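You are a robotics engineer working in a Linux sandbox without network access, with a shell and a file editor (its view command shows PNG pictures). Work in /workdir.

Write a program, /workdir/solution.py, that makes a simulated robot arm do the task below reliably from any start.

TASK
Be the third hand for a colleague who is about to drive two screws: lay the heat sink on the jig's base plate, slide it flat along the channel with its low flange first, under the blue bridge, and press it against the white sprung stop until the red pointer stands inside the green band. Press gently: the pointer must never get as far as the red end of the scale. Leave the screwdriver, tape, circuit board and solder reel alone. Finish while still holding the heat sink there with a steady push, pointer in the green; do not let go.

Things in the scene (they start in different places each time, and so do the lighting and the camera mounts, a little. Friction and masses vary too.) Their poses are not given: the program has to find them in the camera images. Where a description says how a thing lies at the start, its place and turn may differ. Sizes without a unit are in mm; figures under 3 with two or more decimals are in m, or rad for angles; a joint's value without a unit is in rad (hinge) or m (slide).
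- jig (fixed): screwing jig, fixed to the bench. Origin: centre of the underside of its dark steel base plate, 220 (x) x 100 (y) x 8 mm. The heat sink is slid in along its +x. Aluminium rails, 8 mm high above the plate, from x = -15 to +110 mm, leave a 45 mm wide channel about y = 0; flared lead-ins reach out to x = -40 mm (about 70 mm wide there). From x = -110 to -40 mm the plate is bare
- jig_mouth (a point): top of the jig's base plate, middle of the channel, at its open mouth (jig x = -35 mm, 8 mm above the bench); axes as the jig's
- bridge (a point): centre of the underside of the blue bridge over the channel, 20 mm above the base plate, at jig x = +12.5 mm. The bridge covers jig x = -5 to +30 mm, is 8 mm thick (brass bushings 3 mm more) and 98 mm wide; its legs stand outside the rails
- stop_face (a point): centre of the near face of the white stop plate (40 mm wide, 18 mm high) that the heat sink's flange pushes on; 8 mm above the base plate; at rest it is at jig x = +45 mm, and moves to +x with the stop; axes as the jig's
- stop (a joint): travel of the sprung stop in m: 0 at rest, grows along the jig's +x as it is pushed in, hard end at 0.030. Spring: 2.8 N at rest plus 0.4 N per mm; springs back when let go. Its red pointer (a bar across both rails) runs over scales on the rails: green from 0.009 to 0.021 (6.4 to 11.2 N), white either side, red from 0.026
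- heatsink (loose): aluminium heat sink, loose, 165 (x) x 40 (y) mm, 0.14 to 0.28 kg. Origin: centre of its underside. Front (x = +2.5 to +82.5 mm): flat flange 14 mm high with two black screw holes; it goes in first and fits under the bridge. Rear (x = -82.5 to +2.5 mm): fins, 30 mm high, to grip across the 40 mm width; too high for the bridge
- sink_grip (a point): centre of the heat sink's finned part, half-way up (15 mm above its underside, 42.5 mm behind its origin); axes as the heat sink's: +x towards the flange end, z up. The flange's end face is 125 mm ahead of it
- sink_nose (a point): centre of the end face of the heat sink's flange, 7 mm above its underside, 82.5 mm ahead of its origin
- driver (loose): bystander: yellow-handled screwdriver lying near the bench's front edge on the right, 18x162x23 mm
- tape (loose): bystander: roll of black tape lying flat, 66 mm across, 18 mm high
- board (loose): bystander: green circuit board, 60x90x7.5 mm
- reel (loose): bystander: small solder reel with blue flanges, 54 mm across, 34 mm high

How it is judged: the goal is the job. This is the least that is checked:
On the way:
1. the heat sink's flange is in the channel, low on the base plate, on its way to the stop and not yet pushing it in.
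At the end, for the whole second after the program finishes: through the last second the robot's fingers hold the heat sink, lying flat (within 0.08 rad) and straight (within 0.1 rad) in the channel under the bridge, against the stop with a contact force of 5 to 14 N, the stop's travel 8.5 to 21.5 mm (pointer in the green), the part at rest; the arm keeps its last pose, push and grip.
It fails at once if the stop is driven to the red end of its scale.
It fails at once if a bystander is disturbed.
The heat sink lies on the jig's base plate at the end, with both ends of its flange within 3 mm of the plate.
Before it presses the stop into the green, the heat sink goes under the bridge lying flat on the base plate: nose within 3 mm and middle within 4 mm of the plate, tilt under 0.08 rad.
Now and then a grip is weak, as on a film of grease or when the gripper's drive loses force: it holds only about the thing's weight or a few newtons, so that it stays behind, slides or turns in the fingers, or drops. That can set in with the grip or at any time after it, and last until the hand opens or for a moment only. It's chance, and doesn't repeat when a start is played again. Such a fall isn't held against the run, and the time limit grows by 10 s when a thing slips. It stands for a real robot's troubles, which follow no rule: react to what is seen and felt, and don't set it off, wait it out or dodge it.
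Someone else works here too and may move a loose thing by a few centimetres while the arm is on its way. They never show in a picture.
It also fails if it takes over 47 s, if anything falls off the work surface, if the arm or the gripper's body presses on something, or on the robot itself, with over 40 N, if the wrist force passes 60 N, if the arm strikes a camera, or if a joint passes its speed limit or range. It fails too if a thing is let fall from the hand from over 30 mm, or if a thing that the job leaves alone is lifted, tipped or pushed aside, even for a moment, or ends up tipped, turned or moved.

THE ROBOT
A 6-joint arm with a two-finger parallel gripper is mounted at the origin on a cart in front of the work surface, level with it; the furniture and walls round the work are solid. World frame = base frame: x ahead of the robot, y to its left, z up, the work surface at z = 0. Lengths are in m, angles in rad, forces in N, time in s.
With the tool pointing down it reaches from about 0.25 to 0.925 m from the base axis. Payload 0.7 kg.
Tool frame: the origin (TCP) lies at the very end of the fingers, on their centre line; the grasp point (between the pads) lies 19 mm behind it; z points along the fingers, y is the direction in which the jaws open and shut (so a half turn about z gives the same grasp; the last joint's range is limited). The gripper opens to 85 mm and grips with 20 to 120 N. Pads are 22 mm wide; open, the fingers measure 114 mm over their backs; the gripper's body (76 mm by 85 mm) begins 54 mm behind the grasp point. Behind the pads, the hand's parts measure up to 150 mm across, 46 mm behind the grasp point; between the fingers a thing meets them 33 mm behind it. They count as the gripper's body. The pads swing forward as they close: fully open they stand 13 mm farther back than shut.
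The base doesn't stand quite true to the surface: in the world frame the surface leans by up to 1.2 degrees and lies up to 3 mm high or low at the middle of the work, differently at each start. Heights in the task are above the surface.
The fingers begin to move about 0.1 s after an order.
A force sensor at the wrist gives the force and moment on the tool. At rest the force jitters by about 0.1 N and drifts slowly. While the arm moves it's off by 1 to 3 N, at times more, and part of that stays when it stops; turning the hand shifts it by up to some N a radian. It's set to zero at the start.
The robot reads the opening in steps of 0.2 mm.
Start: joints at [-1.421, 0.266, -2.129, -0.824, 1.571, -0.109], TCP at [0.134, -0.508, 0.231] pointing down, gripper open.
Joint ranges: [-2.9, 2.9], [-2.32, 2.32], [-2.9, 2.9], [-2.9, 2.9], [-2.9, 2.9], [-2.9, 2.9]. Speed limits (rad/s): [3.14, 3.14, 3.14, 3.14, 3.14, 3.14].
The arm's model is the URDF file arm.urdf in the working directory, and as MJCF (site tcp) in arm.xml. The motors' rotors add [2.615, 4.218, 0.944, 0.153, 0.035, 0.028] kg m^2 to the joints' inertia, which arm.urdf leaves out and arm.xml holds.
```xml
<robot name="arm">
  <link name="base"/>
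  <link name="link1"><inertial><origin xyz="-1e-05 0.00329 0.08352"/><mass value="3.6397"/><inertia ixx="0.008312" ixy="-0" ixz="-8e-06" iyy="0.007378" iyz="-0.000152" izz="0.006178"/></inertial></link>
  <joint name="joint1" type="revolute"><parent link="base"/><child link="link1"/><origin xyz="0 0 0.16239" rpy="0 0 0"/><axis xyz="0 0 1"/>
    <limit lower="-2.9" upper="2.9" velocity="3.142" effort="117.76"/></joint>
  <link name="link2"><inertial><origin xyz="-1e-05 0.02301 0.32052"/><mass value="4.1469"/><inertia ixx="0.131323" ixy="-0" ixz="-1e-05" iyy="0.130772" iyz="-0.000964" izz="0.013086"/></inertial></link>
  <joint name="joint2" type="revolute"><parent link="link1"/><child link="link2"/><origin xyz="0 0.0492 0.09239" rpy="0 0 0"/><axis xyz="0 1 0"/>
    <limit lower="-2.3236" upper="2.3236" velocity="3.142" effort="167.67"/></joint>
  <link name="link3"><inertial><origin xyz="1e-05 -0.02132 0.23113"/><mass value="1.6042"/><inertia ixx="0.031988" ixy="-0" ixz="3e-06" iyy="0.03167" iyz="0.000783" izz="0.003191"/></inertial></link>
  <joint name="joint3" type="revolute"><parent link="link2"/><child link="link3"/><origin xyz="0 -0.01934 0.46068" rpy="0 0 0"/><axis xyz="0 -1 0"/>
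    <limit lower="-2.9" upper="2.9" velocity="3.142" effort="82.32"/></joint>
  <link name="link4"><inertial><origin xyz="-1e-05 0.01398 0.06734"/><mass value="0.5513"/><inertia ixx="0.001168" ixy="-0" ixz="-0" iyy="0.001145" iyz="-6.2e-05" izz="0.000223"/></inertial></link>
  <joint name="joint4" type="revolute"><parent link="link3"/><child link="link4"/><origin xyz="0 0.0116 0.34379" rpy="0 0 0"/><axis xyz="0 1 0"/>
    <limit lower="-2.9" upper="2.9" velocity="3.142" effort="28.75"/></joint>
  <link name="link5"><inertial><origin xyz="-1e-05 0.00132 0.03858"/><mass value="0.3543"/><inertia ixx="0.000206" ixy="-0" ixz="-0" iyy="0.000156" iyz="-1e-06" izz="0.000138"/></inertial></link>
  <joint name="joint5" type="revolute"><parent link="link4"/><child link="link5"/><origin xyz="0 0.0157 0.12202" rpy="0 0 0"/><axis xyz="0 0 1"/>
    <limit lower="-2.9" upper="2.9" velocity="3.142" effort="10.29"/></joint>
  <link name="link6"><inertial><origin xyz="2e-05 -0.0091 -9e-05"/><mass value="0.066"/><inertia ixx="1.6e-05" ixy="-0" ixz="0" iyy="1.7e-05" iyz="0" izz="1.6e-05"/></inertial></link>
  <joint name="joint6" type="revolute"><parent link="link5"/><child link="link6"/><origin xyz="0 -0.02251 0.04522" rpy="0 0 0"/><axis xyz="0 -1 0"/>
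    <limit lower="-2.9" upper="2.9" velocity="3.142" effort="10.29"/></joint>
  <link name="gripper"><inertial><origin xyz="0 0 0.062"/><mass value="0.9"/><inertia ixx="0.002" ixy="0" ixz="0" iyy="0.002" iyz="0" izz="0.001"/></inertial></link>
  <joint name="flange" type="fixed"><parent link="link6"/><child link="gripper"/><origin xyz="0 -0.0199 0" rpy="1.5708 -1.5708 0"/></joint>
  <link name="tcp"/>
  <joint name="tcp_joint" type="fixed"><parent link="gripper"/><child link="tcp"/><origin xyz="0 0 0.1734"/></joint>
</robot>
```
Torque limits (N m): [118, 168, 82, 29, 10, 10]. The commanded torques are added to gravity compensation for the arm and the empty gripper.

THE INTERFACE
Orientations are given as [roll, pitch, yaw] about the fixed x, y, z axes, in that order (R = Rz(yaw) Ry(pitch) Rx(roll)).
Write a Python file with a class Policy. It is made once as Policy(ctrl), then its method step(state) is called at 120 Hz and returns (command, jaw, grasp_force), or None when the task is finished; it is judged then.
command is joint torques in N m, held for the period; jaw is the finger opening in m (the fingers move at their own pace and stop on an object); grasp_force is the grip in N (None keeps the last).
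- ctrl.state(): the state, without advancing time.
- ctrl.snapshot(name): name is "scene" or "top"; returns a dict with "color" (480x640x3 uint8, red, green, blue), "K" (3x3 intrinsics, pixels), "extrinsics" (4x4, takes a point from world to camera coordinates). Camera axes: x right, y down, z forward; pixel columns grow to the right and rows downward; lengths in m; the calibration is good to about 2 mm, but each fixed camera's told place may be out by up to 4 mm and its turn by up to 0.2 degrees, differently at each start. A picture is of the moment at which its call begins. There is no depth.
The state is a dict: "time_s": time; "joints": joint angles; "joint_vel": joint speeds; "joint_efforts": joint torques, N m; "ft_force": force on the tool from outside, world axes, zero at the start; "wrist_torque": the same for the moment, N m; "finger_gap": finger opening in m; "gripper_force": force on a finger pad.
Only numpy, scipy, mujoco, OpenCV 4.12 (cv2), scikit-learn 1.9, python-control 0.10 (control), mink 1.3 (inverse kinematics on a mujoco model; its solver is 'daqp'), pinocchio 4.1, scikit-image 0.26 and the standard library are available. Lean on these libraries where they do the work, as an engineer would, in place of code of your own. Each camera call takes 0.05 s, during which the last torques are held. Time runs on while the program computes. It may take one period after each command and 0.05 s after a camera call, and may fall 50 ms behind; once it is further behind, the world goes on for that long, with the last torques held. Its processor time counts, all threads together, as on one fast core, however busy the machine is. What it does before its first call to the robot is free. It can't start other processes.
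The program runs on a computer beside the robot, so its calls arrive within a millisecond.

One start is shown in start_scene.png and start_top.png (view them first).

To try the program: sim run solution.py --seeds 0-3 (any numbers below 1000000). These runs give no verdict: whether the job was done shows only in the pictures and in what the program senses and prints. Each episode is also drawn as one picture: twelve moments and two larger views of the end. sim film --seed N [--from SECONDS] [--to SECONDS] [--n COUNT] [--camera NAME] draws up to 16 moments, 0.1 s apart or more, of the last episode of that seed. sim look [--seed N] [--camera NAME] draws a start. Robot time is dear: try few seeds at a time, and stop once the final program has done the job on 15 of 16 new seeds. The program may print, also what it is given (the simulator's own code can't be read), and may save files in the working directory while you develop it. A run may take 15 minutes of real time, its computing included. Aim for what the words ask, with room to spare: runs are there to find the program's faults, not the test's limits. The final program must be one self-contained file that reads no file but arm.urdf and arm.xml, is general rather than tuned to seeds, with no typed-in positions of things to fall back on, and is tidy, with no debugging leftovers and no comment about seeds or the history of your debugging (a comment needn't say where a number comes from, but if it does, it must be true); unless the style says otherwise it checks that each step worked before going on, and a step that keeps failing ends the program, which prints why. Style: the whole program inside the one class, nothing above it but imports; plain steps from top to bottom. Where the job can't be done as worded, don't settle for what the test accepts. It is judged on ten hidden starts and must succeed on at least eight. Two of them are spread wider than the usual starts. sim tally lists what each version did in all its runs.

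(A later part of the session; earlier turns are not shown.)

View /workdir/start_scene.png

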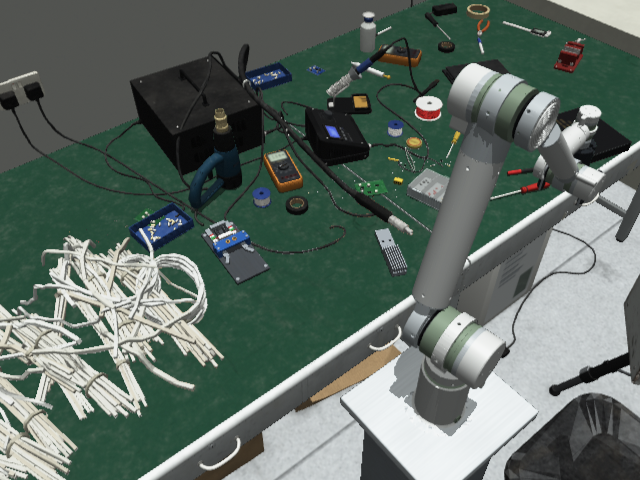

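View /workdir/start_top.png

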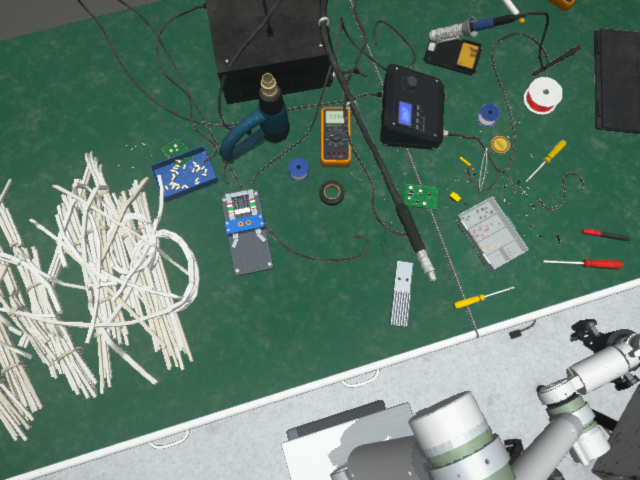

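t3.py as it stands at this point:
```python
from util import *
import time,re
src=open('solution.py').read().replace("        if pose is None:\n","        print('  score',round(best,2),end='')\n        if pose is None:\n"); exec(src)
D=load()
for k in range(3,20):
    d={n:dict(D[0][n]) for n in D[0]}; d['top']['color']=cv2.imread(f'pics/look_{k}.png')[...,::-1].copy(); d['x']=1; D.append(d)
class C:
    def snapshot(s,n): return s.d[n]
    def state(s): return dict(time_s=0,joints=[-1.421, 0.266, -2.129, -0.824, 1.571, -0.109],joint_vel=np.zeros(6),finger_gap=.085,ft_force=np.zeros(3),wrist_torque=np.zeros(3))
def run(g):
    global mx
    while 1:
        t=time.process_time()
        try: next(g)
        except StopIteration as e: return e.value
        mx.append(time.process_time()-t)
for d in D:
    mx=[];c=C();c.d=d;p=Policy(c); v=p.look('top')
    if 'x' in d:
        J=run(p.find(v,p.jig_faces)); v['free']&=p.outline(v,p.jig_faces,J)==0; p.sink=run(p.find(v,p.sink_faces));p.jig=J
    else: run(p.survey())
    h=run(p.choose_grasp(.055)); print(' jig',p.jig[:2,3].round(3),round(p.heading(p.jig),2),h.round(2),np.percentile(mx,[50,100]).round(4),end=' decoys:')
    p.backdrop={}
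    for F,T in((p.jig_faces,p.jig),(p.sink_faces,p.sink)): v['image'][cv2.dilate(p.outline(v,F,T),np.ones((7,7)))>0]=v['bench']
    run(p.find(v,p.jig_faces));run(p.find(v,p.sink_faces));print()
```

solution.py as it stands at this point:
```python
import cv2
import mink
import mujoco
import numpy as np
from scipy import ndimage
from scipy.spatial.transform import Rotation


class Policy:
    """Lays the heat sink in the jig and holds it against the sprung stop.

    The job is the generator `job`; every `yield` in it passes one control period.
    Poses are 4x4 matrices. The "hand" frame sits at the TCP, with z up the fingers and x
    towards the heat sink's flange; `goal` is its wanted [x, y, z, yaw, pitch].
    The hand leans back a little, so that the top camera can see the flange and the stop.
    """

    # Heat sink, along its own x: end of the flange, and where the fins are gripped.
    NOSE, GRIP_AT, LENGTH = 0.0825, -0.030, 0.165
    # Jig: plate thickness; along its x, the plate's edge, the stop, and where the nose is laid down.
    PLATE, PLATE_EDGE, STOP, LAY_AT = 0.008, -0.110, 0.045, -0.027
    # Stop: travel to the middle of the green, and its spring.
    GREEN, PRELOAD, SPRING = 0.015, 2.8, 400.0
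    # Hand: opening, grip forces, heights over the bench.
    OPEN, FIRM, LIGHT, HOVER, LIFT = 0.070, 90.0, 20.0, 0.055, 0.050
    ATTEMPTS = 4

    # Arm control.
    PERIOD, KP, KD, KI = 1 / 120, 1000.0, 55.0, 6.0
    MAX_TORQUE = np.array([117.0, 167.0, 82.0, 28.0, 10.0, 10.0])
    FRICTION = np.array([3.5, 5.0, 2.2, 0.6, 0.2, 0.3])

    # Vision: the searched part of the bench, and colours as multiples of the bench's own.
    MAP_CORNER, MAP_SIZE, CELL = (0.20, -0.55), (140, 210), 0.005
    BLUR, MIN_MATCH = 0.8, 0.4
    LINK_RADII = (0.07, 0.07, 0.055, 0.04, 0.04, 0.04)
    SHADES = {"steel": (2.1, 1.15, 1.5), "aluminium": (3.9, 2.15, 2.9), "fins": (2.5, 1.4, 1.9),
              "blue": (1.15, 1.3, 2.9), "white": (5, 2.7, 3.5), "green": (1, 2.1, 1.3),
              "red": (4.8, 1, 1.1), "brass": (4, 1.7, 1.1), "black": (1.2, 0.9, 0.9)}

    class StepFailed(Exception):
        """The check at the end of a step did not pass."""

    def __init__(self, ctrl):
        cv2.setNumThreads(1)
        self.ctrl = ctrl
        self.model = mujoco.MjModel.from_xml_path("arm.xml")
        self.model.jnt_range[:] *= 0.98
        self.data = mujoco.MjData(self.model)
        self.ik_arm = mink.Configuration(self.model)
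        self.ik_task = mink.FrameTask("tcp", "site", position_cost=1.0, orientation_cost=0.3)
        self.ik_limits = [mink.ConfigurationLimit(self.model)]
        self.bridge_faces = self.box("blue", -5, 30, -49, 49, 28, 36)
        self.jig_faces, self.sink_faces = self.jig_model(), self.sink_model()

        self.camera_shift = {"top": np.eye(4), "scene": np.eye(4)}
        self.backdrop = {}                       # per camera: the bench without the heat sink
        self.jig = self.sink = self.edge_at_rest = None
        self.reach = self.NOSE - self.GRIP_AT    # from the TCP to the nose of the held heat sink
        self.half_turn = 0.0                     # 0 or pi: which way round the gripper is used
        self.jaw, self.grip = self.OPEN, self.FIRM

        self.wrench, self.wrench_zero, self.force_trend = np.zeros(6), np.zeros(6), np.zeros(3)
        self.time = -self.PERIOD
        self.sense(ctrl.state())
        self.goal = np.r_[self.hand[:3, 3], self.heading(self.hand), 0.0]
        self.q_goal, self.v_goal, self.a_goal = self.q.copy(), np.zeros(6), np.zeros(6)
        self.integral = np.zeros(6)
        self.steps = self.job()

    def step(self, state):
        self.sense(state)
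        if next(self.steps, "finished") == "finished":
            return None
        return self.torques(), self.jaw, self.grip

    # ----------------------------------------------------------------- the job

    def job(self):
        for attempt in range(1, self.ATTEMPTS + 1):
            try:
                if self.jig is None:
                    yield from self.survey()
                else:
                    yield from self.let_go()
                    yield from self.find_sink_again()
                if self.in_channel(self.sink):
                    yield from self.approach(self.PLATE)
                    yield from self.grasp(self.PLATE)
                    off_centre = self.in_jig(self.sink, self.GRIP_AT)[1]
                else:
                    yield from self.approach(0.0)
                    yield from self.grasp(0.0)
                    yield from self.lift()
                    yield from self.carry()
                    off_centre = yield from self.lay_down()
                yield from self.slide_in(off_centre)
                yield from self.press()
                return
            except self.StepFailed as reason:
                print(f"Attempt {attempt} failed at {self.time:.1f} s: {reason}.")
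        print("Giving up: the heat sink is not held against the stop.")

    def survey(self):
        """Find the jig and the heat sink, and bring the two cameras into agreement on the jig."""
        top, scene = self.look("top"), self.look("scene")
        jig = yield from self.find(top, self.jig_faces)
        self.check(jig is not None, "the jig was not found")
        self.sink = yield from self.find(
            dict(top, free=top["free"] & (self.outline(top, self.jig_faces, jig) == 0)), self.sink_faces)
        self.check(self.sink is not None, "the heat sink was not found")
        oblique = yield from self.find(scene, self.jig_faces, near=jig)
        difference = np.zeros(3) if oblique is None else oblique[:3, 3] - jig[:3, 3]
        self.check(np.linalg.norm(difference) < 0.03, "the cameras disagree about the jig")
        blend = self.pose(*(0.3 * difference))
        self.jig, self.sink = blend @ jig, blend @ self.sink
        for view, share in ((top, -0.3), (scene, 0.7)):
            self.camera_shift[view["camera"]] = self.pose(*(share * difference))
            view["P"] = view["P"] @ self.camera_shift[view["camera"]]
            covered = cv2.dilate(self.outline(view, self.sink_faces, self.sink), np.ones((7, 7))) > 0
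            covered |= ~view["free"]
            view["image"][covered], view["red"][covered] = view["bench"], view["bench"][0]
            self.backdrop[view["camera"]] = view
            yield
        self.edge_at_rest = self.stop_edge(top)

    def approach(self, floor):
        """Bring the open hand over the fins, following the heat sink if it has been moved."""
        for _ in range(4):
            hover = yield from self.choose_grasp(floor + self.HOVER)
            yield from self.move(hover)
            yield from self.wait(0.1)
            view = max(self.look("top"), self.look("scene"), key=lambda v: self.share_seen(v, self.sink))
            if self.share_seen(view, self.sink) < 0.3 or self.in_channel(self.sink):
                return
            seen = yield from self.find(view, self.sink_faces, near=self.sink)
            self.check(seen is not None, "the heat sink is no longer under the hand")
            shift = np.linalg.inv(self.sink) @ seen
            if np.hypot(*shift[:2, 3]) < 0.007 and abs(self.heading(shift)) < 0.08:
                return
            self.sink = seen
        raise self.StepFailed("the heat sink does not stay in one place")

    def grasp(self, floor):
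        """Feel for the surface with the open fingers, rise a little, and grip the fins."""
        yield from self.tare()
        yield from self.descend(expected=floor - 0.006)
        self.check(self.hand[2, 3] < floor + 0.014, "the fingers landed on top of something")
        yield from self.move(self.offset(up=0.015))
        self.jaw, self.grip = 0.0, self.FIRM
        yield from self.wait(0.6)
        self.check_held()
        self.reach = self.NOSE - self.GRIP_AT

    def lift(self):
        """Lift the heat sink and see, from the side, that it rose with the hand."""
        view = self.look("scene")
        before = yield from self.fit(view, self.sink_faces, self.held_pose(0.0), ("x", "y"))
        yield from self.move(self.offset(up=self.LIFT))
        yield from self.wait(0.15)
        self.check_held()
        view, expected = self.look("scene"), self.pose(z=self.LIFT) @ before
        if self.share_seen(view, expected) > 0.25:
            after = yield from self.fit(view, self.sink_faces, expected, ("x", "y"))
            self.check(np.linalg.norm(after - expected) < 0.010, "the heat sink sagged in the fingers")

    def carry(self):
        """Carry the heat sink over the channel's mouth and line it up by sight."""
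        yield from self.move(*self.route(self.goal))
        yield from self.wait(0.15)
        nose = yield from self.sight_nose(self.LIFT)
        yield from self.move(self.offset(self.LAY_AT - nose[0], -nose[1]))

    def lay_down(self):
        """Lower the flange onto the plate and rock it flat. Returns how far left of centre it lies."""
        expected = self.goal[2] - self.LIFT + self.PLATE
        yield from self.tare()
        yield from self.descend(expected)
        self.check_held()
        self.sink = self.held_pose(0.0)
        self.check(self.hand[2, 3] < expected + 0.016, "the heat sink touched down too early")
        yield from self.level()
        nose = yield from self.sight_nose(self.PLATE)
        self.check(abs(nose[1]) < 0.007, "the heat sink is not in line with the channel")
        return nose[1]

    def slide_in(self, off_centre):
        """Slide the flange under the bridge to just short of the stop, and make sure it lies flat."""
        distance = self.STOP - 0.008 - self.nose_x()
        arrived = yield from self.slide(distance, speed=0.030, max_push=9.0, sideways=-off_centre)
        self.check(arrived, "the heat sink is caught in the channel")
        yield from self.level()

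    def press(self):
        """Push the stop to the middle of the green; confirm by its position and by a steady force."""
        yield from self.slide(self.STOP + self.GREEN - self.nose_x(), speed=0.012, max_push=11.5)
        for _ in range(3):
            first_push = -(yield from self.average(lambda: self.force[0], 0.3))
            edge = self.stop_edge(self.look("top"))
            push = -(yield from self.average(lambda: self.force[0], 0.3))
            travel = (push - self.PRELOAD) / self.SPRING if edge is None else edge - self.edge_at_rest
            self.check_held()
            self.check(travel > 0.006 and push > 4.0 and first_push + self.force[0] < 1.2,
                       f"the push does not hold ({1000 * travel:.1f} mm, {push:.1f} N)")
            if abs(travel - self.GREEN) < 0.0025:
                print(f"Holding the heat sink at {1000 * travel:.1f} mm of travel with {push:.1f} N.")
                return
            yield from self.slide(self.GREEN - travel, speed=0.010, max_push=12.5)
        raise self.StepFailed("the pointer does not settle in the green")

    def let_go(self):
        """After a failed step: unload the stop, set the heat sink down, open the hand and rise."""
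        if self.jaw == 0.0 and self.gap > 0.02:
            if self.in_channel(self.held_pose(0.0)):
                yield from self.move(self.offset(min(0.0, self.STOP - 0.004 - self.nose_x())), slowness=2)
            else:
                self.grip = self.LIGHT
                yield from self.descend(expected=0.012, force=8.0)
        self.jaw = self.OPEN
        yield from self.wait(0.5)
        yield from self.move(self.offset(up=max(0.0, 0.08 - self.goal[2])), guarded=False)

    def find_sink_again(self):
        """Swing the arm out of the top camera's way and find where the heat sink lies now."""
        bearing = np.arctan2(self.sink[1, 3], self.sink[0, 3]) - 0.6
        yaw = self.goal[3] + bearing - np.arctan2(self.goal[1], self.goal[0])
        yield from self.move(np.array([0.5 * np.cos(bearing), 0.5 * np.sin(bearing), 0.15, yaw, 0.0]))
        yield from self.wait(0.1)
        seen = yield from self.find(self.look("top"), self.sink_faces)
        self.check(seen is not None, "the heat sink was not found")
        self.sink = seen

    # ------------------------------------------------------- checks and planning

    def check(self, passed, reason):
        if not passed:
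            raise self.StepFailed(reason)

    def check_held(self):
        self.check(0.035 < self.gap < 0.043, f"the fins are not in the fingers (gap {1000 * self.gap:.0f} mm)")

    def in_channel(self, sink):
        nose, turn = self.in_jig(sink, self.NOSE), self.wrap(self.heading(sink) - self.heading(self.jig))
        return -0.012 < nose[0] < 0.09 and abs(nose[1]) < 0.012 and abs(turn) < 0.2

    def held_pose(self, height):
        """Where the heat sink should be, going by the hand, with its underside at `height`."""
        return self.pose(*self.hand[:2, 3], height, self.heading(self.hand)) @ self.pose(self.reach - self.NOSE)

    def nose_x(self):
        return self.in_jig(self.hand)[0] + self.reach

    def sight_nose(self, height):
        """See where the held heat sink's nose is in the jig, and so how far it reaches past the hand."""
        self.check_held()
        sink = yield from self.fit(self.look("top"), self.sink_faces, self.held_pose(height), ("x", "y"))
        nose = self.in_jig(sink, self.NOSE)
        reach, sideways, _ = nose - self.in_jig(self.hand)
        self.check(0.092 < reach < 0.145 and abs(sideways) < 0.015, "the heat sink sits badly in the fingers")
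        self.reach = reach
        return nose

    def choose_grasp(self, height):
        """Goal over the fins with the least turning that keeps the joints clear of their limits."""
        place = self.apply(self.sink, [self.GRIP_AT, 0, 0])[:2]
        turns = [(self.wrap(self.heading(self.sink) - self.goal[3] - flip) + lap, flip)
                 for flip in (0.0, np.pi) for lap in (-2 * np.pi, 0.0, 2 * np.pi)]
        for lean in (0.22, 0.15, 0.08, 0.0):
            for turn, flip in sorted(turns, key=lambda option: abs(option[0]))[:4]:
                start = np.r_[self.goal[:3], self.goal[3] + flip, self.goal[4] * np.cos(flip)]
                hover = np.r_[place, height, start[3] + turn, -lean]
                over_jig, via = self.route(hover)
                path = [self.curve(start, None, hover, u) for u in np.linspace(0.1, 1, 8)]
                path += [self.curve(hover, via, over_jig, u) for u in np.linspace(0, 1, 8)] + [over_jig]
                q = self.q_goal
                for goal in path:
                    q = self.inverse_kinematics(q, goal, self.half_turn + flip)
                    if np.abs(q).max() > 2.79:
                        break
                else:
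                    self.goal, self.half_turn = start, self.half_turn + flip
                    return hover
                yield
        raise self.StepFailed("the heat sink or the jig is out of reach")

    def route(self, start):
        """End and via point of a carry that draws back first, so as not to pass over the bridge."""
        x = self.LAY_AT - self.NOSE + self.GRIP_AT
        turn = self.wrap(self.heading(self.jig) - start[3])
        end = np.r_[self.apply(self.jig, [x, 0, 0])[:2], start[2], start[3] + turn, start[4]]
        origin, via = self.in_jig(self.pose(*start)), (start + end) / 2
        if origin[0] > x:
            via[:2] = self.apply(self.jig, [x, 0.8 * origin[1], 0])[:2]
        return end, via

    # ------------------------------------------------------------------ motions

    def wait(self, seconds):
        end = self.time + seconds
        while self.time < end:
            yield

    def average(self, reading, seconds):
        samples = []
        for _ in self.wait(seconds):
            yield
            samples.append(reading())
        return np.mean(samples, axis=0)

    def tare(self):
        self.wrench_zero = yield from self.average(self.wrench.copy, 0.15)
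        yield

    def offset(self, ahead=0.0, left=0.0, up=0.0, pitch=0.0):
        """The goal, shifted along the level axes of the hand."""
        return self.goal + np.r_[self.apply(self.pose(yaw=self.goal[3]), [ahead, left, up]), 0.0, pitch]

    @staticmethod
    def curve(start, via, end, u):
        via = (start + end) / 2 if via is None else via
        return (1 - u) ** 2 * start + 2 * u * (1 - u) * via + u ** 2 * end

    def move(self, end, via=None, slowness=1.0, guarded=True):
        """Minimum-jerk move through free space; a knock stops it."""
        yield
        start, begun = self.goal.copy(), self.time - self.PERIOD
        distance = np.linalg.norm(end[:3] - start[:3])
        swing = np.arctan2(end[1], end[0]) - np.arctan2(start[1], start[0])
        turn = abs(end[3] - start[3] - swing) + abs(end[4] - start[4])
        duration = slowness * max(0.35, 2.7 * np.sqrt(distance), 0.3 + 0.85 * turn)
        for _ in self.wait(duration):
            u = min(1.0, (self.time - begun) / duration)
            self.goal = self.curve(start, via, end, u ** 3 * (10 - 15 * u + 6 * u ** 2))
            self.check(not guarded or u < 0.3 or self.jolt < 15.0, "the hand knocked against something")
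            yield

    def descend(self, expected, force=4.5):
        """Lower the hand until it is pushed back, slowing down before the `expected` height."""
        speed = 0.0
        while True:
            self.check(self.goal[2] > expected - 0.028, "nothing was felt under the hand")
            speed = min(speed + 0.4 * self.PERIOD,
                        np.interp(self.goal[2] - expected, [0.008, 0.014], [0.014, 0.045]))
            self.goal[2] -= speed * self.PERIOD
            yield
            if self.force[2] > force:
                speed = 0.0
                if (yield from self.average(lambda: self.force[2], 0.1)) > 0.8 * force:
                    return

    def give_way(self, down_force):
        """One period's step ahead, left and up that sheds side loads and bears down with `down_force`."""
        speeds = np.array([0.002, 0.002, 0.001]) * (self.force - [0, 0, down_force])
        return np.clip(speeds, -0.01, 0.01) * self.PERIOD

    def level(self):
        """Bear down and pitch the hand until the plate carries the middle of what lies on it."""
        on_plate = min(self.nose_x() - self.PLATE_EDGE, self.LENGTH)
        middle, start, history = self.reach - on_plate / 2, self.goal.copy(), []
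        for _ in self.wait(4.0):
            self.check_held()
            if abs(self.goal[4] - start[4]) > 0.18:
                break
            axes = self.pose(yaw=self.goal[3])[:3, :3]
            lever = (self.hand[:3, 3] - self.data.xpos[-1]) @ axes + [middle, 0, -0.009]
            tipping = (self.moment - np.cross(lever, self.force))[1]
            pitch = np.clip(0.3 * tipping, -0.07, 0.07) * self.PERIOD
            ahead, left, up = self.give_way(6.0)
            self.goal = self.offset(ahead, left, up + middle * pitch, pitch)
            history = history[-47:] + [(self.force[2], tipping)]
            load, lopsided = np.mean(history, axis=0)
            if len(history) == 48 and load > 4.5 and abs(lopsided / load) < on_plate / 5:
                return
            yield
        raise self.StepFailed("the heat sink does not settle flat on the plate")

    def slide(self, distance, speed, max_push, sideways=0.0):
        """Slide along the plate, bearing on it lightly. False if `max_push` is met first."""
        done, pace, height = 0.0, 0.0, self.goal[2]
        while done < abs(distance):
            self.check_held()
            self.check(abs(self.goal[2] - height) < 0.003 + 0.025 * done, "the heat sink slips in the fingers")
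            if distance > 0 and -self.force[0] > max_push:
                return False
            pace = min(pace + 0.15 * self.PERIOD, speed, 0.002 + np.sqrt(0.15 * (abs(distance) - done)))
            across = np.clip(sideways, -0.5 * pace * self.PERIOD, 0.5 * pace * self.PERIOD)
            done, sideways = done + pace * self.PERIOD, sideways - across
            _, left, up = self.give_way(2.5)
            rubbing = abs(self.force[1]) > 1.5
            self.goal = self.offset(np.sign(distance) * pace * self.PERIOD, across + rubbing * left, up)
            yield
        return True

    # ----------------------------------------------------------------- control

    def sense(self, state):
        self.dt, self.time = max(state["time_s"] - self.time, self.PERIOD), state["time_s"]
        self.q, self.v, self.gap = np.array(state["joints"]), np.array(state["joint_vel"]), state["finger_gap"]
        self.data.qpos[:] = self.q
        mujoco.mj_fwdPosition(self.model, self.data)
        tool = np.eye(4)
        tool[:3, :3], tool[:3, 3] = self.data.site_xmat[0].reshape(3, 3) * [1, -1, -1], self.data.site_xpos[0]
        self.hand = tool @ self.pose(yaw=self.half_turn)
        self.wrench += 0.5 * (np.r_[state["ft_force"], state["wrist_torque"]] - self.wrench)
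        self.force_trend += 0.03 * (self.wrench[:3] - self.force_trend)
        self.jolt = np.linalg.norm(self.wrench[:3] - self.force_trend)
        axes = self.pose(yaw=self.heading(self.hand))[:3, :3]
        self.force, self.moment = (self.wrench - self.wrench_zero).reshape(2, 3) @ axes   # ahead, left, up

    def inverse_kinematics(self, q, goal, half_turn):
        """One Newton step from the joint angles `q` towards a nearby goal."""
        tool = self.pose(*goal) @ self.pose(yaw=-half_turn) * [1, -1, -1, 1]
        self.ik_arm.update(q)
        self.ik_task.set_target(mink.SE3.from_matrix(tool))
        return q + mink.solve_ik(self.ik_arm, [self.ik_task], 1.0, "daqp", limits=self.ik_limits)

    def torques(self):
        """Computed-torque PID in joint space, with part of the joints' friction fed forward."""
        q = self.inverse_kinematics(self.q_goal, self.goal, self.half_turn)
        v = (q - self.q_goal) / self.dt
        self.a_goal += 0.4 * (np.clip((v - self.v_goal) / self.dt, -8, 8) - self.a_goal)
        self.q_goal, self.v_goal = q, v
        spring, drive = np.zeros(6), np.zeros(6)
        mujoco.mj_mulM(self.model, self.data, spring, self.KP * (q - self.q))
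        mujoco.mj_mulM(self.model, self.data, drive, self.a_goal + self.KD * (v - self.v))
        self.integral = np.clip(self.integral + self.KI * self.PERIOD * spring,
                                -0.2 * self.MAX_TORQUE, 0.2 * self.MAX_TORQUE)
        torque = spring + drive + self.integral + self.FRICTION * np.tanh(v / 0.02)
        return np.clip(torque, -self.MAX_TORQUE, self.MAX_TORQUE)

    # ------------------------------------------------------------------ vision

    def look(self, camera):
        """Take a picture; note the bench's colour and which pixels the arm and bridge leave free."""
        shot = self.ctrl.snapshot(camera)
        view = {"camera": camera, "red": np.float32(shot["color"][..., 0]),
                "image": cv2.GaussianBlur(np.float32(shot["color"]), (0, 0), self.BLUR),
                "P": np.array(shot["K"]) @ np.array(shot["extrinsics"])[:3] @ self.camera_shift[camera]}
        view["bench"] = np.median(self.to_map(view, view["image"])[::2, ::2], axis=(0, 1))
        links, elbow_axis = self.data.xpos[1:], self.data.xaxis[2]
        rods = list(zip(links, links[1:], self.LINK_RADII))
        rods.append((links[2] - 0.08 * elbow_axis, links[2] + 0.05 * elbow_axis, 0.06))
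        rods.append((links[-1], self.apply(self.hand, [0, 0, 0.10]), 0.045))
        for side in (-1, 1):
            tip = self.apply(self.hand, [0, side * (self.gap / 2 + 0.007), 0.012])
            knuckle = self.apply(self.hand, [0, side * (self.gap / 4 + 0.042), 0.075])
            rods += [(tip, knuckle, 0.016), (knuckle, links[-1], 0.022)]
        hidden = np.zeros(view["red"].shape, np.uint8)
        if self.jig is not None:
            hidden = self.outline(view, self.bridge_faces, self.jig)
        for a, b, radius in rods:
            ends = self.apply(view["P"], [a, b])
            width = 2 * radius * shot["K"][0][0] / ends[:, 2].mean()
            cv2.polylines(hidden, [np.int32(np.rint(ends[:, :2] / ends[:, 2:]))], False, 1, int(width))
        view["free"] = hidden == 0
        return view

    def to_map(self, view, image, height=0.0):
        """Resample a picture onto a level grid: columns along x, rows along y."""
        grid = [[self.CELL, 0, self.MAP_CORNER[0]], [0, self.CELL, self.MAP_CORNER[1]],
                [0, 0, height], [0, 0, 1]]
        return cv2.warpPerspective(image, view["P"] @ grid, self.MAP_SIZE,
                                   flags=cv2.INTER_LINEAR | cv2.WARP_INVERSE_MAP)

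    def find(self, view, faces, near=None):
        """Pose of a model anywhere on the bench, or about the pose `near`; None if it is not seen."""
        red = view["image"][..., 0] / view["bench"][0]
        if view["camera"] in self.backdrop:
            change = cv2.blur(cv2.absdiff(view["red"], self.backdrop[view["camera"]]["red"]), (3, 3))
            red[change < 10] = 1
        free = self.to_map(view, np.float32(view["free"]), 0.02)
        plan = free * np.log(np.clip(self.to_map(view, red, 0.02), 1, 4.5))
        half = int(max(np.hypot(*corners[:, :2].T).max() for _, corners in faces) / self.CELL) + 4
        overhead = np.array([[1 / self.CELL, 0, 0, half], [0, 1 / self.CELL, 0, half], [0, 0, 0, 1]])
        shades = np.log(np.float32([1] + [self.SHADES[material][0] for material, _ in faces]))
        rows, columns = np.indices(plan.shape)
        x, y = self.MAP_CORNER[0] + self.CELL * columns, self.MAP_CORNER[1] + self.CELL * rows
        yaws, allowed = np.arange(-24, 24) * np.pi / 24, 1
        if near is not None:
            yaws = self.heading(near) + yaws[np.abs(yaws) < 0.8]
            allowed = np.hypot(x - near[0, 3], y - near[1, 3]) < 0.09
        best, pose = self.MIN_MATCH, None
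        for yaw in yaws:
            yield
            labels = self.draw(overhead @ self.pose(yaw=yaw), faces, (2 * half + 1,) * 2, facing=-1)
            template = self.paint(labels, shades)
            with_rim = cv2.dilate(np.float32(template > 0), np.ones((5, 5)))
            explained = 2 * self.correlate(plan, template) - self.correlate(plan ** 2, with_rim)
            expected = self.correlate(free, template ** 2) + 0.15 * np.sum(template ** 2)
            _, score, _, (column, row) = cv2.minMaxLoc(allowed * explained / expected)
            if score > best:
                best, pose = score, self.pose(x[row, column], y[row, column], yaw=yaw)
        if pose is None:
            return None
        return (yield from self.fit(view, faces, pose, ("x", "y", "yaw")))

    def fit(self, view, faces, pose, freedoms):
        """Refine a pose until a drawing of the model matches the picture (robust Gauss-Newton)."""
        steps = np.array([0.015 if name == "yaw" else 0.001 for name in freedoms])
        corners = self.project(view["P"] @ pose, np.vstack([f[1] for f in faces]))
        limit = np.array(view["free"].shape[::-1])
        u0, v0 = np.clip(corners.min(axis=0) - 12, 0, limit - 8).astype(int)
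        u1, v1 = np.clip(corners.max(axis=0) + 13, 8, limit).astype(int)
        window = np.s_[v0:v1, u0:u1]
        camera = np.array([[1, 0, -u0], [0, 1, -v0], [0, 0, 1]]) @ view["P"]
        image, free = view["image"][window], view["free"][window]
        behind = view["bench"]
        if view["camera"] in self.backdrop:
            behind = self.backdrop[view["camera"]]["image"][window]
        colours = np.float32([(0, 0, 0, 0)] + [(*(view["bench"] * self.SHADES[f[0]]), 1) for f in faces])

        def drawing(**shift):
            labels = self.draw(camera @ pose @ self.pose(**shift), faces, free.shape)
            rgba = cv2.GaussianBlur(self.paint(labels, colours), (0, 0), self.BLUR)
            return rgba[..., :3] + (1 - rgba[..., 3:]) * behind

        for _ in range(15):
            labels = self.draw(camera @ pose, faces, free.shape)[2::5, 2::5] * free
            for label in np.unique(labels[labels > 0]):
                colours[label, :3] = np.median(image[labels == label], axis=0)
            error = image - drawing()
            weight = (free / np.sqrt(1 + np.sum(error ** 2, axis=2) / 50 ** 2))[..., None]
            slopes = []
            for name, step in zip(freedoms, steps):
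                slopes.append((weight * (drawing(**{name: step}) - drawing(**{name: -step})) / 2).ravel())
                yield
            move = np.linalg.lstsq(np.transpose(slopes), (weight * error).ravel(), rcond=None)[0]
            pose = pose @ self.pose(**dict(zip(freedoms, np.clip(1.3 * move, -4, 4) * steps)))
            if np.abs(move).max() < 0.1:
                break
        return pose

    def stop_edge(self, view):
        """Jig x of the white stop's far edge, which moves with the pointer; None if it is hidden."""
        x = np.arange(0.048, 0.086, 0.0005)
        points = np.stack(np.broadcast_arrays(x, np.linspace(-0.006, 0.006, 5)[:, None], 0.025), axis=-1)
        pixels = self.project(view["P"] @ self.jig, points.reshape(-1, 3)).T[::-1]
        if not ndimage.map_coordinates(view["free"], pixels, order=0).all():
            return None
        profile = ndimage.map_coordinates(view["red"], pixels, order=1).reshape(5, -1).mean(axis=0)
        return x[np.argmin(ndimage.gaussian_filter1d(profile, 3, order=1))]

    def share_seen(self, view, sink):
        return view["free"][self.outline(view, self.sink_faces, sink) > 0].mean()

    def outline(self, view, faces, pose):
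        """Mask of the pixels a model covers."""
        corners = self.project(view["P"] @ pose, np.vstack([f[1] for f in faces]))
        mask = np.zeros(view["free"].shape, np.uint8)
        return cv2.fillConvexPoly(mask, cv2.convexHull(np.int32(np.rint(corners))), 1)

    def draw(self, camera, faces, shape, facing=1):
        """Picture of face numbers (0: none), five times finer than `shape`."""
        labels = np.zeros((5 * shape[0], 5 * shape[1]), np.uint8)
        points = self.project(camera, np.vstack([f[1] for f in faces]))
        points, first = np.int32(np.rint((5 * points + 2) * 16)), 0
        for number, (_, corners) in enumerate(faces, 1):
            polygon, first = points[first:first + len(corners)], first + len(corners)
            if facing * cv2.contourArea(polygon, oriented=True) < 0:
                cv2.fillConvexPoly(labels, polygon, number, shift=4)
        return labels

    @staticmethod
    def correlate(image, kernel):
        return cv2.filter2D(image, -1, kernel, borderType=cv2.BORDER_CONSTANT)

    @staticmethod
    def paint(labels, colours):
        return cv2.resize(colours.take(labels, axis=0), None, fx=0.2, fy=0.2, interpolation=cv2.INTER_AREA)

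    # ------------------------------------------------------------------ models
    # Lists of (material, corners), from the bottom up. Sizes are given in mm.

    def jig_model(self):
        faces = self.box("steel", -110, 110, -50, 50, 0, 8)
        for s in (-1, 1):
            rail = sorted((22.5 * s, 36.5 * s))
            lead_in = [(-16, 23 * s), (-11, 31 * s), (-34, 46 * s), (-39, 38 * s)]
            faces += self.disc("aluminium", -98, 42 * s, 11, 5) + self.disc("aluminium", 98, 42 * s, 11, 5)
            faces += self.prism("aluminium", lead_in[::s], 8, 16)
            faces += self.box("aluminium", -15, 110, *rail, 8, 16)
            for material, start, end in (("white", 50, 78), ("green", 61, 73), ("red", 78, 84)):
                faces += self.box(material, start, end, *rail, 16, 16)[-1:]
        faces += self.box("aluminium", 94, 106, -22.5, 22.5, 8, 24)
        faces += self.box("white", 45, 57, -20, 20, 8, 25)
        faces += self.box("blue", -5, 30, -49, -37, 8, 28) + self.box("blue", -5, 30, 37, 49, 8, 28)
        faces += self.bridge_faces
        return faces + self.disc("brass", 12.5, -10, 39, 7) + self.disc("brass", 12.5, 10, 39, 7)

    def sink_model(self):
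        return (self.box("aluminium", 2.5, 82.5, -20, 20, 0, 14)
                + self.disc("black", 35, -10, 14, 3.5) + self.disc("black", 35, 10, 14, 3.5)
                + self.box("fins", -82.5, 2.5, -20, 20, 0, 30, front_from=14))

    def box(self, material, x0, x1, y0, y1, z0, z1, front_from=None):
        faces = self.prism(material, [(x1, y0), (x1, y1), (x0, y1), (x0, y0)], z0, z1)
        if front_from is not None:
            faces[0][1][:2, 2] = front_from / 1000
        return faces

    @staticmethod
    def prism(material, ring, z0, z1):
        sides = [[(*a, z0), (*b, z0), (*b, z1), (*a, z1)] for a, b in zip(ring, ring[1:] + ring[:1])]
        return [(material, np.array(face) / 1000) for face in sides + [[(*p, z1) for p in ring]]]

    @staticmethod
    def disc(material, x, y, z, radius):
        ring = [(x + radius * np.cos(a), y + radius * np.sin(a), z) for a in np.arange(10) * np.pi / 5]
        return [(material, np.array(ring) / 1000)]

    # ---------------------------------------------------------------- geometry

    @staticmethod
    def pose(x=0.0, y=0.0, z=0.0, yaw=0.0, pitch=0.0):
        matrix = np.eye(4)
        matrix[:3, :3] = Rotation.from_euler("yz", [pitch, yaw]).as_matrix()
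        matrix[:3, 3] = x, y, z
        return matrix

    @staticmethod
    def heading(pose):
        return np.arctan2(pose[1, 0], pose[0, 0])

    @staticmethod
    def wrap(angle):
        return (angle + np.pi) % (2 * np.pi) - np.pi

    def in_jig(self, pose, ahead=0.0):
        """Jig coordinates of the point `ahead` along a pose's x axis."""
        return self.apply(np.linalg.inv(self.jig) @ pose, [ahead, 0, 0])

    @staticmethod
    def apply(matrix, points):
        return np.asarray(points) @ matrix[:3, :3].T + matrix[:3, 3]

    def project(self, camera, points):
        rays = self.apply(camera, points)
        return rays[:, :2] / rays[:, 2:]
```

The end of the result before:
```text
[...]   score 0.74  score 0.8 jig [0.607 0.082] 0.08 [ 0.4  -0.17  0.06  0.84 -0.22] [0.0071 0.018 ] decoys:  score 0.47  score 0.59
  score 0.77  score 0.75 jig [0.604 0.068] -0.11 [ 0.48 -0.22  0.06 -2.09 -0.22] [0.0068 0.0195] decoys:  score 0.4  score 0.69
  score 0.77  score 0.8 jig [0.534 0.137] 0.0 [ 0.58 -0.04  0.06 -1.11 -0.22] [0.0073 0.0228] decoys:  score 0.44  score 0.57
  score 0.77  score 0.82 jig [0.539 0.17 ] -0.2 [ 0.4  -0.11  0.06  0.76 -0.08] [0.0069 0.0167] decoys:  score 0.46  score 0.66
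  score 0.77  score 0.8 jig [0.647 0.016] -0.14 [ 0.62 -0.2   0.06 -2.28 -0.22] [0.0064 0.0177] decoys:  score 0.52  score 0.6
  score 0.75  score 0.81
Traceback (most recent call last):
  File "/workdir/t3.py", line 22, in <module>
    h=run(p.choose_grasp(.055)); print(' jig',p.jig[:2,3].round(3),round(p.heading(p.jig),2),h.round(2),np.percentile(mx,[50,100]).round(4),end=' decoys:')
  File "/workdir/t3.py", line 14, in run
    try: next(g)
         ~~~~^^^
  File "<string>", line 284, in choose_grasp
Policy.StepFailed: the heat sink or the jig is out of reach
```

```bash
cd /workdir; for s in $(seq 17 56); do sim look --seed $s --camera top >/dev/null; done; ls pics | wc -l
python - <<'E'
s=open('solution.py').read()
s=s.replace('''            expected = self.correlate(free, template ** 2) + 0.15 * np.sum(template ** 2)
''','''            whole = np.sum(template ** 2)
            expected = np.maximum(self.correlate(free, template ** 2), least_seen * whole) + 0.1 * whole
''').replace('''        red = view["image"][..., 0] / view["bench"][0]
        if view["camera"] in self.backdrop:
''','''        red, least_seen = view["image"][..., 0] / view["bench"][0], 1.0
        if view["camera"] in self.backdrop:   # with the clutter taken out, a part of the model will do
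''').replace("red[change < 10] = 1\n","red[change < 10], least_seen = 1, 0.3\n")
open('solution.py','w').write(s)
t=open('t3.py').read()
t=t.replace("for k in range(3,20):","for f in sorted(glob.glob('pics/look_*'),key=lambda f:int(re.findall(r'\\d+',f)[0]))[2:]:").replace("f'pics/look_{k}.png'","f")
t=t.replace("    h=run(p.choose_grasp(.055)); print(","    try: h=run(p.choose_grasp(.055))\n    except Exception: h=np.r_[p.sink[:2,3],p.heading(p.sink),999]\n    print(").replace(",np.percentile(mx,[50,100]).round(4)","")
t=t.replace("run(p.find(v,p.sink_faces));print()","T=run(p.find(v,p.sink_faces));print('' if T is None else T[:2,3].round(2))").replace("'  score'","''")
open('t3.py','w').write("import numpy as np; np.set_printoptions(suppress=True)\n"+t)
E
OMP_NUM_THREADS=1 python t3.py | tail -n +9 | nl -v0
```

```text
60
     0	 0.82 0.85 jig [0.649 0.015] -0.28 [ 0.49 -0.25  0.06  1.41 -0.22] decoys: 0.46 0.65[ 0.21 -0.47]
     1	 0.8 0.84 jig [0.581 0.125] 0.33 [ 0.59 -0.1   0.06  0.33 -0.22] decoys: 0.4 0.53[0.22 0.41]
     2	 0.78 0.87 jig [0.63  0.101] -0.2 [ 0.44 -0.07  0.06  0.93 -0.22] decoys: 0.4 0.55[ 0.49 -0.53]
     3	 0.81 0.78 jig [0.564 0.127] 0.05 [ 0.42 -0.28  0.06  0.53 -0.22] decoys: 0.46 0.58[ 0.48 -0.53]
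     4	 0.8 0.87 jig [0.643 0.042] -0.19 [ 0.41 -0.17  0.06  0.63 -0.22] decoys: 0.4 0.69[ 0.22 -0.47]
     5	 0.82 0.86 jig [0.634 0.133] 0.25 [ 0.53 -0.08  0.06 -0.29 -0.22] decoys: 0.45 0.56[ 0.23 -0.47]
     6	 0.79 0.87 jig [0.614 0.142] -0.08 [ 0.39 -0.21  0.06 -0.18 -0.22] decoys: 0.41 0.67[ 0.22 -0.47]
     7	 0.82 0.81 jig [0.556 0.209] -0.02 [ 0.54 -0.15  0.06 -2.78 -0.22] decoys: 0.4 0.57[0.21 0.22]
     8	 0.78 0.86 jig [0.637 0.121] -0.06 [ 0.62 -0.06  0.06 -2.32 -0.22] decoys: 0.43 0.73[0.22 0.41]
     9	 0.77 0.84 jig [0.607 0.082] 0.08 [ 0.4  -0.17  0.06  0.84 -0.22] decoys: 0.4 0.59[ 0.21 -0.34]
    10	 0.81 0.78 jig [0.604 0.068] -0.11 [ 0.48 -0.22  0.06 -2.09 -0.22] decoys: 0.41 0.69[0.21 0.41]
    11	 0.81 0.84 jig [0.534 0.137] 0.0 [ 0.58 -0.04  0.06 -1.11 -0.22] decoys: 0.43 0.57[ 0.21 -0.1 ]
    12	 0.8 0.85 jig [0.539 0.17 ] -0.2 [ 0.4  -0.11  0.06  0.76 -0.08] decoys: 0.4 0.63[ 0.21 -0.47]
    13	 0.81 0.83 jig [0.647 0.016] -0.14 [ 0.62 -0.2   0.06 -2.28 -0.22] decoys: 0.54 0.6[ 0.48 -0.53]
    14	 0.79 0.84 jig [0.578 0.163] 0.18 [  0.61  -0.09  -2.98 999.  ] decoys: 0.41 0.63[ 0.21 -0.03]
    15	 0.8 0.83 jig [0.558 0.062] -0.3 [ 0.55 -0.27  0.06  0.84 -0.15] decoys: 0.5 0.68[ 0.22 -0.23]
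    16	 0.82 0.83 jig [0.656 0.065] -0.11 [ 0.6  -0.21  0.06  1.07 -0.22] decoys: 0.43 0.58[ 0.47 -0.53]
    17	 0.8 0.84 jig [0.559 0.02 ] -0.02 [ 0.62 -0.2   0.06 -3.07 -0.22] decoys: 0.48 0.57[0.52 0.48]
    18	 0.83 0.85 jig [0.605 0.131] -0.29 [ 0.55 -0.13  0.06 -0.66 -0.22] decoys: 0.45 0.61[ 0.44 -0.53]
    19	 0.67 0.85 jig [0.552 0.218] -0.24 [ 0.54 -0.09  0.06 -2.38 -0.22] decoys: 0.45 0.66[ 0.22 -0.47]
    20	 0.77 0.74 jig [0.526 0.165] 0.11 [ 0.47 -0.27  0.06  1.14 -0.15] decoys: 0.5 0.71[0.2  0.26]
    21	 0.83 0.84 jig [0.579 0.17 ] -0.25 [ 0.47 -0.2   0.06  1.29 -0.22] decoys: 0.42 0.63[ 0.22 -0.17]
    22	 0.83 0.84 jig [0.584 0.017] 0.01 [ 0.58 -0.21  0.06  0.83 -0.22] decoys: 0.42 0.62[ 0.22 -0.14]
    23	 0.59 0.86 jig [0.568 0.244] -0.17 [  0.59  -0.02   2.72 999.  ] decoys: 0.4 0.51[ 0.49 -0.51]
    24	 0.81 0.83 jig [0.599 0.172] -0.01 [ 0.49 -0.07  0.06  0.44 -0.22] decoys: 0.52 0.6[ 0.47 -0.53]
    25	 0.69 0.85 jig [0.608 0.168] -0.01 [ 0.56 -0.21  0.06 -0.41 -0.22] decoys: 0.5 0.61[ 0.5  -0.51]
    26	 0.81 0.86 jig [0.539 0.11 ] 0.07 [ 0.45 -0.12  0.06 -1.05 -0.22] decoys: 0.41 0.62[ 0.21 -0.38]
    27	 0.78 0.86 jig [ 0.597 -0.003] -0.08 [ 0.43 -0.09  0.06 -1.28 -0.22] decoys: 0.4 0.53[ 0.49 -0.51]
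    28	 0.77 0.8 jig [0.553 0.202] -0.21 [ 0.57 -0.01  0.06 -1.94 -0.22] decoys: 0.4 0.66[0.22 0.42]
    29	 0.83 0.86 jig [0.586 0.102] -0.15 [ 0.57 -0.05  0.06 -0.51 -0.22] decoys: 0.42 0.58[ 0.21 -0.14]
    30	 0.75 0.83 jig [0.623 0.032] 0.03 [ 0.48 -0.17  0.06 -1.21 -0.22] decoys: 0.43 0.58[ 0.47 -0.52]
    31	 0.81 0.84 jig [0.611 0.095] 0.01 [ 0.56 -0.13  0.06  1.04 -0.22] decoys: 0.4 0.51[ 0.49 -0.52]
    32	 0.72 0.84 jig [0.493 0.216] -0.06 [  0.48  -0.13   0.68 999.  ] decoys: 0.41 0.58[0.22 0.42]
    33	 0.82 0.86 jig [0.584 0.147] 0.09 [ 0.46 -0.23  0.06  1.17 -0.22] decoys: 0.45 0.58[ 0.21 -0.05]
    34	 0.82 0.76 jig [0.581 0.16 ] 0.13 [ 0.53 -0.27  0.06  1.15 -0.22] decoys: 0.51 0.62[ 0.51 -0.53]
    35	 0.61 0.84 jig [0.637 0.251] -0.22 [ 0.62 -0.21  0.06  2.16 -0.22] decoys: 0.51 0.63[ 0.47 -0.52]
    36	 0.83 0.85 jig [0.57  0.049] -0.11 [ 0.48 -0.12  0.06 -2.62 -0.22] decoys: 0.48 0.64[ 0.22 -0.14]
    37	 0.83 0.84 jig [ 0.616 -0.01 ] 0.11 [ 0.38 -0.22  0.06  1.34 -0.22] decoys: 0.4 0.64[ 0.21 -0.47]
    38	 0.82 0.86 jig [0.661 0.161] -0.01 [ 0.47 -0.1   0.06 -1.44 -0.22] decoys: 0.43 0.61[ 0.21 -0.12]
    39	 0.81 0.86 jig [0.638 0.122] -0.1 [ 0.59 -0.16  0.06 -0.89 -0.22] decoys: 0.4 0.62[ 0.22 -0.47]
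    40	 0.8 0.86 jig [0.602 0.037] -0.37 [ 0.5  -0.14  0.06 -1.4  -0.22] decoys: 0.51 0.63[ 0.4  -0.53]
    41	 0.6 0.85 jig [0.604 0.209] 0.15 [ 0.45 -0.04  0.06 -2.05 -0.22] decoys: 0.51 0.62[ 0.21 -0.06]
    42	 0.8 0.88 jig [0.628 0.07 ] 0.01 [ 0.55 -0.13  0.06  0.25 -0.22] decoys: 0.48 0.63[ 0.21 -0.14]
    43	 0.85 0.87 jig [0.54  0.043] 0.26 [ 0.46 -0.23  0.06  0.09 -0.22] decoys: 0.43 0.71[0.22 0.41]
    44	 0.79 0.85 jig [0.556 0.121] 0.25 [ 0.54 -0.11  0.06 -2.55 -0.22] decoys: 0.4 0.61[ 0.22 -0.47]
    45	 0.78 0.85 jig [ 0.596 -0.005] 0.17 [ 0.55 -0.23  0.06  1.31 -0.22] decoys: 0.4 0.64[ 0.21 -0.47]
    46	 0.79 0.86 jig [ 0.668 -0.027] 0.08 [ 0.44 -0.17  0.06  1.25 -0.22] decoys: 0.52 0.58[ 0.48 -0.53]
    47	 0.54 0.8 jig [0.667 0.218] 0.07 [ 0.46 -0.19  0.06 -1.87 -0.22] decoys: 0.46 0.63[ 0.21 -0.47]
    48	 0.8 0.81 jig [0.632 0.127] 0.13 [ 0.62 -0.12  0.06 -2.52 -0.22] decoys: 0.4 0.64[0.22 0.42]
    49	 0.77 0.77 jig [ 0.649 -0.006] -0.19 [ 0.56 -0.29  0.06  2.01 -0.22] decoys: 0.54 0.66[ 0.2  -0.33]
    50	 0.6 0.84 jig [0.63  0.196] 0.26 [ 0.49 -0.05  0.06 -2.19 -0.22] decoys: 0.4 0.61[ 0.22 -0.47]
    51	 0.83 0.84 jig [0.588 0.111] -0.11 [ 0.54 -0.21  0.06  0.55 -0.22] decoys: 0.43 0.52[ 0.44 -0.46]
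    52	 0.79 0.85 jig [0.649 0.111] -0.24 [ 0.45  0.04  0.06  4.97 -0.22] decoys: 0.4 0.49[ 0.78 -0.21]
    53	 0.79 0.86 jig [0.611 0.091] -0.2 [ 0.51 -0.05  0.06 -2.76 -0.22] decoys: 0.41 0.53[ 0.42 -0.53]
    54	 0.8 0.86 jig [0.515 0.004] 0.06 [  0.5   -0.23   3.07 999.  ] decoys: 0.5 0.6[ 0.47 -0.52]
    55	 0.53 0.85 jig [0.611 0.234] -0.08 [ 0.55 -0.16  0.06  0.2  -0.22] decoys: 0.4 0.68[0.21 0.41]
    56	 0.77 0.83 jig [0.619 0.077] 0.19 [  0.59  -0.09   2.59 999.  ] decoys: 0.4 0.68[0.21 0.41]
```

```bash
cd /workdir; python - <<'E'
s=open('solution.py').read()
s=s.replace('''        yaws, allowed = np.arange(-24, 24) * np.pi / 24, 1
''','''        yaws, allowed = np.arange(-24, 24) * np.pi / 24, (x > 0.30) & (np.abs(y) < 0.43)
''')
a=s.index('    def choose_grasp'); b=s.index('    # ------------------------------------------------------------------ motions')
s=s[:a]+'''    def choose_grasp(self, height):
        """Goal over the fins, with the most lean and least turning that the joints' ranges allow."""
        place = self.apply(self.sink, [self.GRIP_AT, 0, 0])[:2]
        to_jig = self.heading(self.jig) - self.heading(self.sink)
        options = [(flip, turn, carry_turn) for flip in (0.0, np.pi)
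                   for turn in self.both_ways(self.heading(self.sink) - self.goal[3] - flip)
                   for carry_turn in self.both_ways(to_jig)]
        options.sort(key=lambda option: abs(option[1]) + 2 * abs(option[2]))
        for lean in (0.22, 0.16, 0.10, 0.04, -0.05, -0.15):
            for flip, turn, carry_turn in options:
                start = np.r_[self.goal[:3], self.goal[3] + flip, self.goal[4] * np.cos(flip)]
                hover = np.r_[place, height, start[3] + turn, -lean]
                over_jig, via = self.route(hover, carry_turn)
                path = [self.curve(start, None, hover, u) for u in np.linspace(0.15, 1, 6)]
                path += [self.curve(hover, via, over_jig, u) for u in np.linspace(0, 1, 7)] + [over_jig]
                q = self.q_goal
                for goal in path:
                    q = self.inverse_kinematics(q, goal, self.half_turn + flip)
                    if np.abs(q).max() > 2.81:
                        break
                else:
                    self.goal, self.half_turn, self.carry_turn = start, self.half_turn + flip, carry_turn
                    return hover
                yield
        raise self.StepFailed("the heat sink or the jig is out of reach")

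    def route(self, start, turn):
        """End and via point of a carry that keeps behind the bridge, yet clear of the arm's base."""
        x = self.LAY_AT - self.NOSE + self.GRIP_AT
        end = np.r_[self.apply(self.jig, [x, 0, 0])[:2], start[2], start[3] + turn, start[4]]
        origin, via = self.in_jig(self.pose(*start)), (start + end) / 2
        if origin[0] > x:
            via[:2] = self.apply(self.jig, [x, 0.8 * origin[1], 0])[:2]
        via[:2] *= max(1.0, 0.44 / np.hypot(*via[:2]))
        return end, via

'''+s[b:]
s=s.replace("self.route(self.goal))","self.route(self.goal, self.carry_turn))")
s=s.replace('''        self.jaw, self.grip = self.OPEN, self.FIRM
''','''        self.carry_turn = 0.0                    # how far the hand turns on its way to the jig
        self.jaw, self.grip = self.OPEN, self.FIRM
''')
s=s.replace('''    def in_jig(''','''    @staticmethod
    def both_ways(angle):
        return angle % (2 * np.pi), angle % (2 * np.pi) - 2 * np.pi

    def in_jig(''')
s=s.replace('''        sink = yield from self.fit(self.look("top"), self.sink_faces, self.held_pose(height), ("x", "y"))
''','''        view, sink = self.look("top"), self.held_pose(height)
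        if self.share_seen(view, sink) < 0.1:
            view = self.look("scene")
        sink = yield from self.fit(view, self.sink_faces, sink, ("x", "y"))
''')
open('solution.py','w').write(s)
import cv2,numpy as np
I=[cv2.resize(cv2.imread(f'pics/look_{s+3}.png')[180:350,130:300],None,fx=2.2,fy=2.2) for s in (19,23,35,41,47,50,55,32)]
cv2.imwrite('m.jpg',np.vstack([np.hstack(I[:4]),np.hstack(I[4:])]))
E
OMP_NUM_THREADS=1 python t3.py | tail -n +9 | nl -v0 | awk '/999|decoys: [0-9.]* 0.[6-9]/ || !/-0.22\] dec/'
```

View /workdir/m.jpg

```text
    14	 0.79 0.84 jig [0.578 0.163] 0.18 [ 0.64 -0.09  0.06 -2.98 -0.1 ] decoys: 0.4 0.5[ 0.88 -0.27]
    20	 0.77 0.74 jig [0.526 0.165] 0.11 [ 0.47 -0.27  0.06  1.14 -0.16] decoys: 0.4 0.49[ 0.33 -0.35]
    54	 0.8 0.86 jig [0.515 0.004] 0.06 [ 0.53 -0.23  0.06 -3.21 -0.1 ] decoys: 0.4 0.54[0.62 0.27]
    56	 0.77 0.83 jig [0.619 0.077] 0.19 [  0.59  -0.09   2.59 999.  ] decoys: 0.4 0.48[ 0.78 -0.2 ]
```

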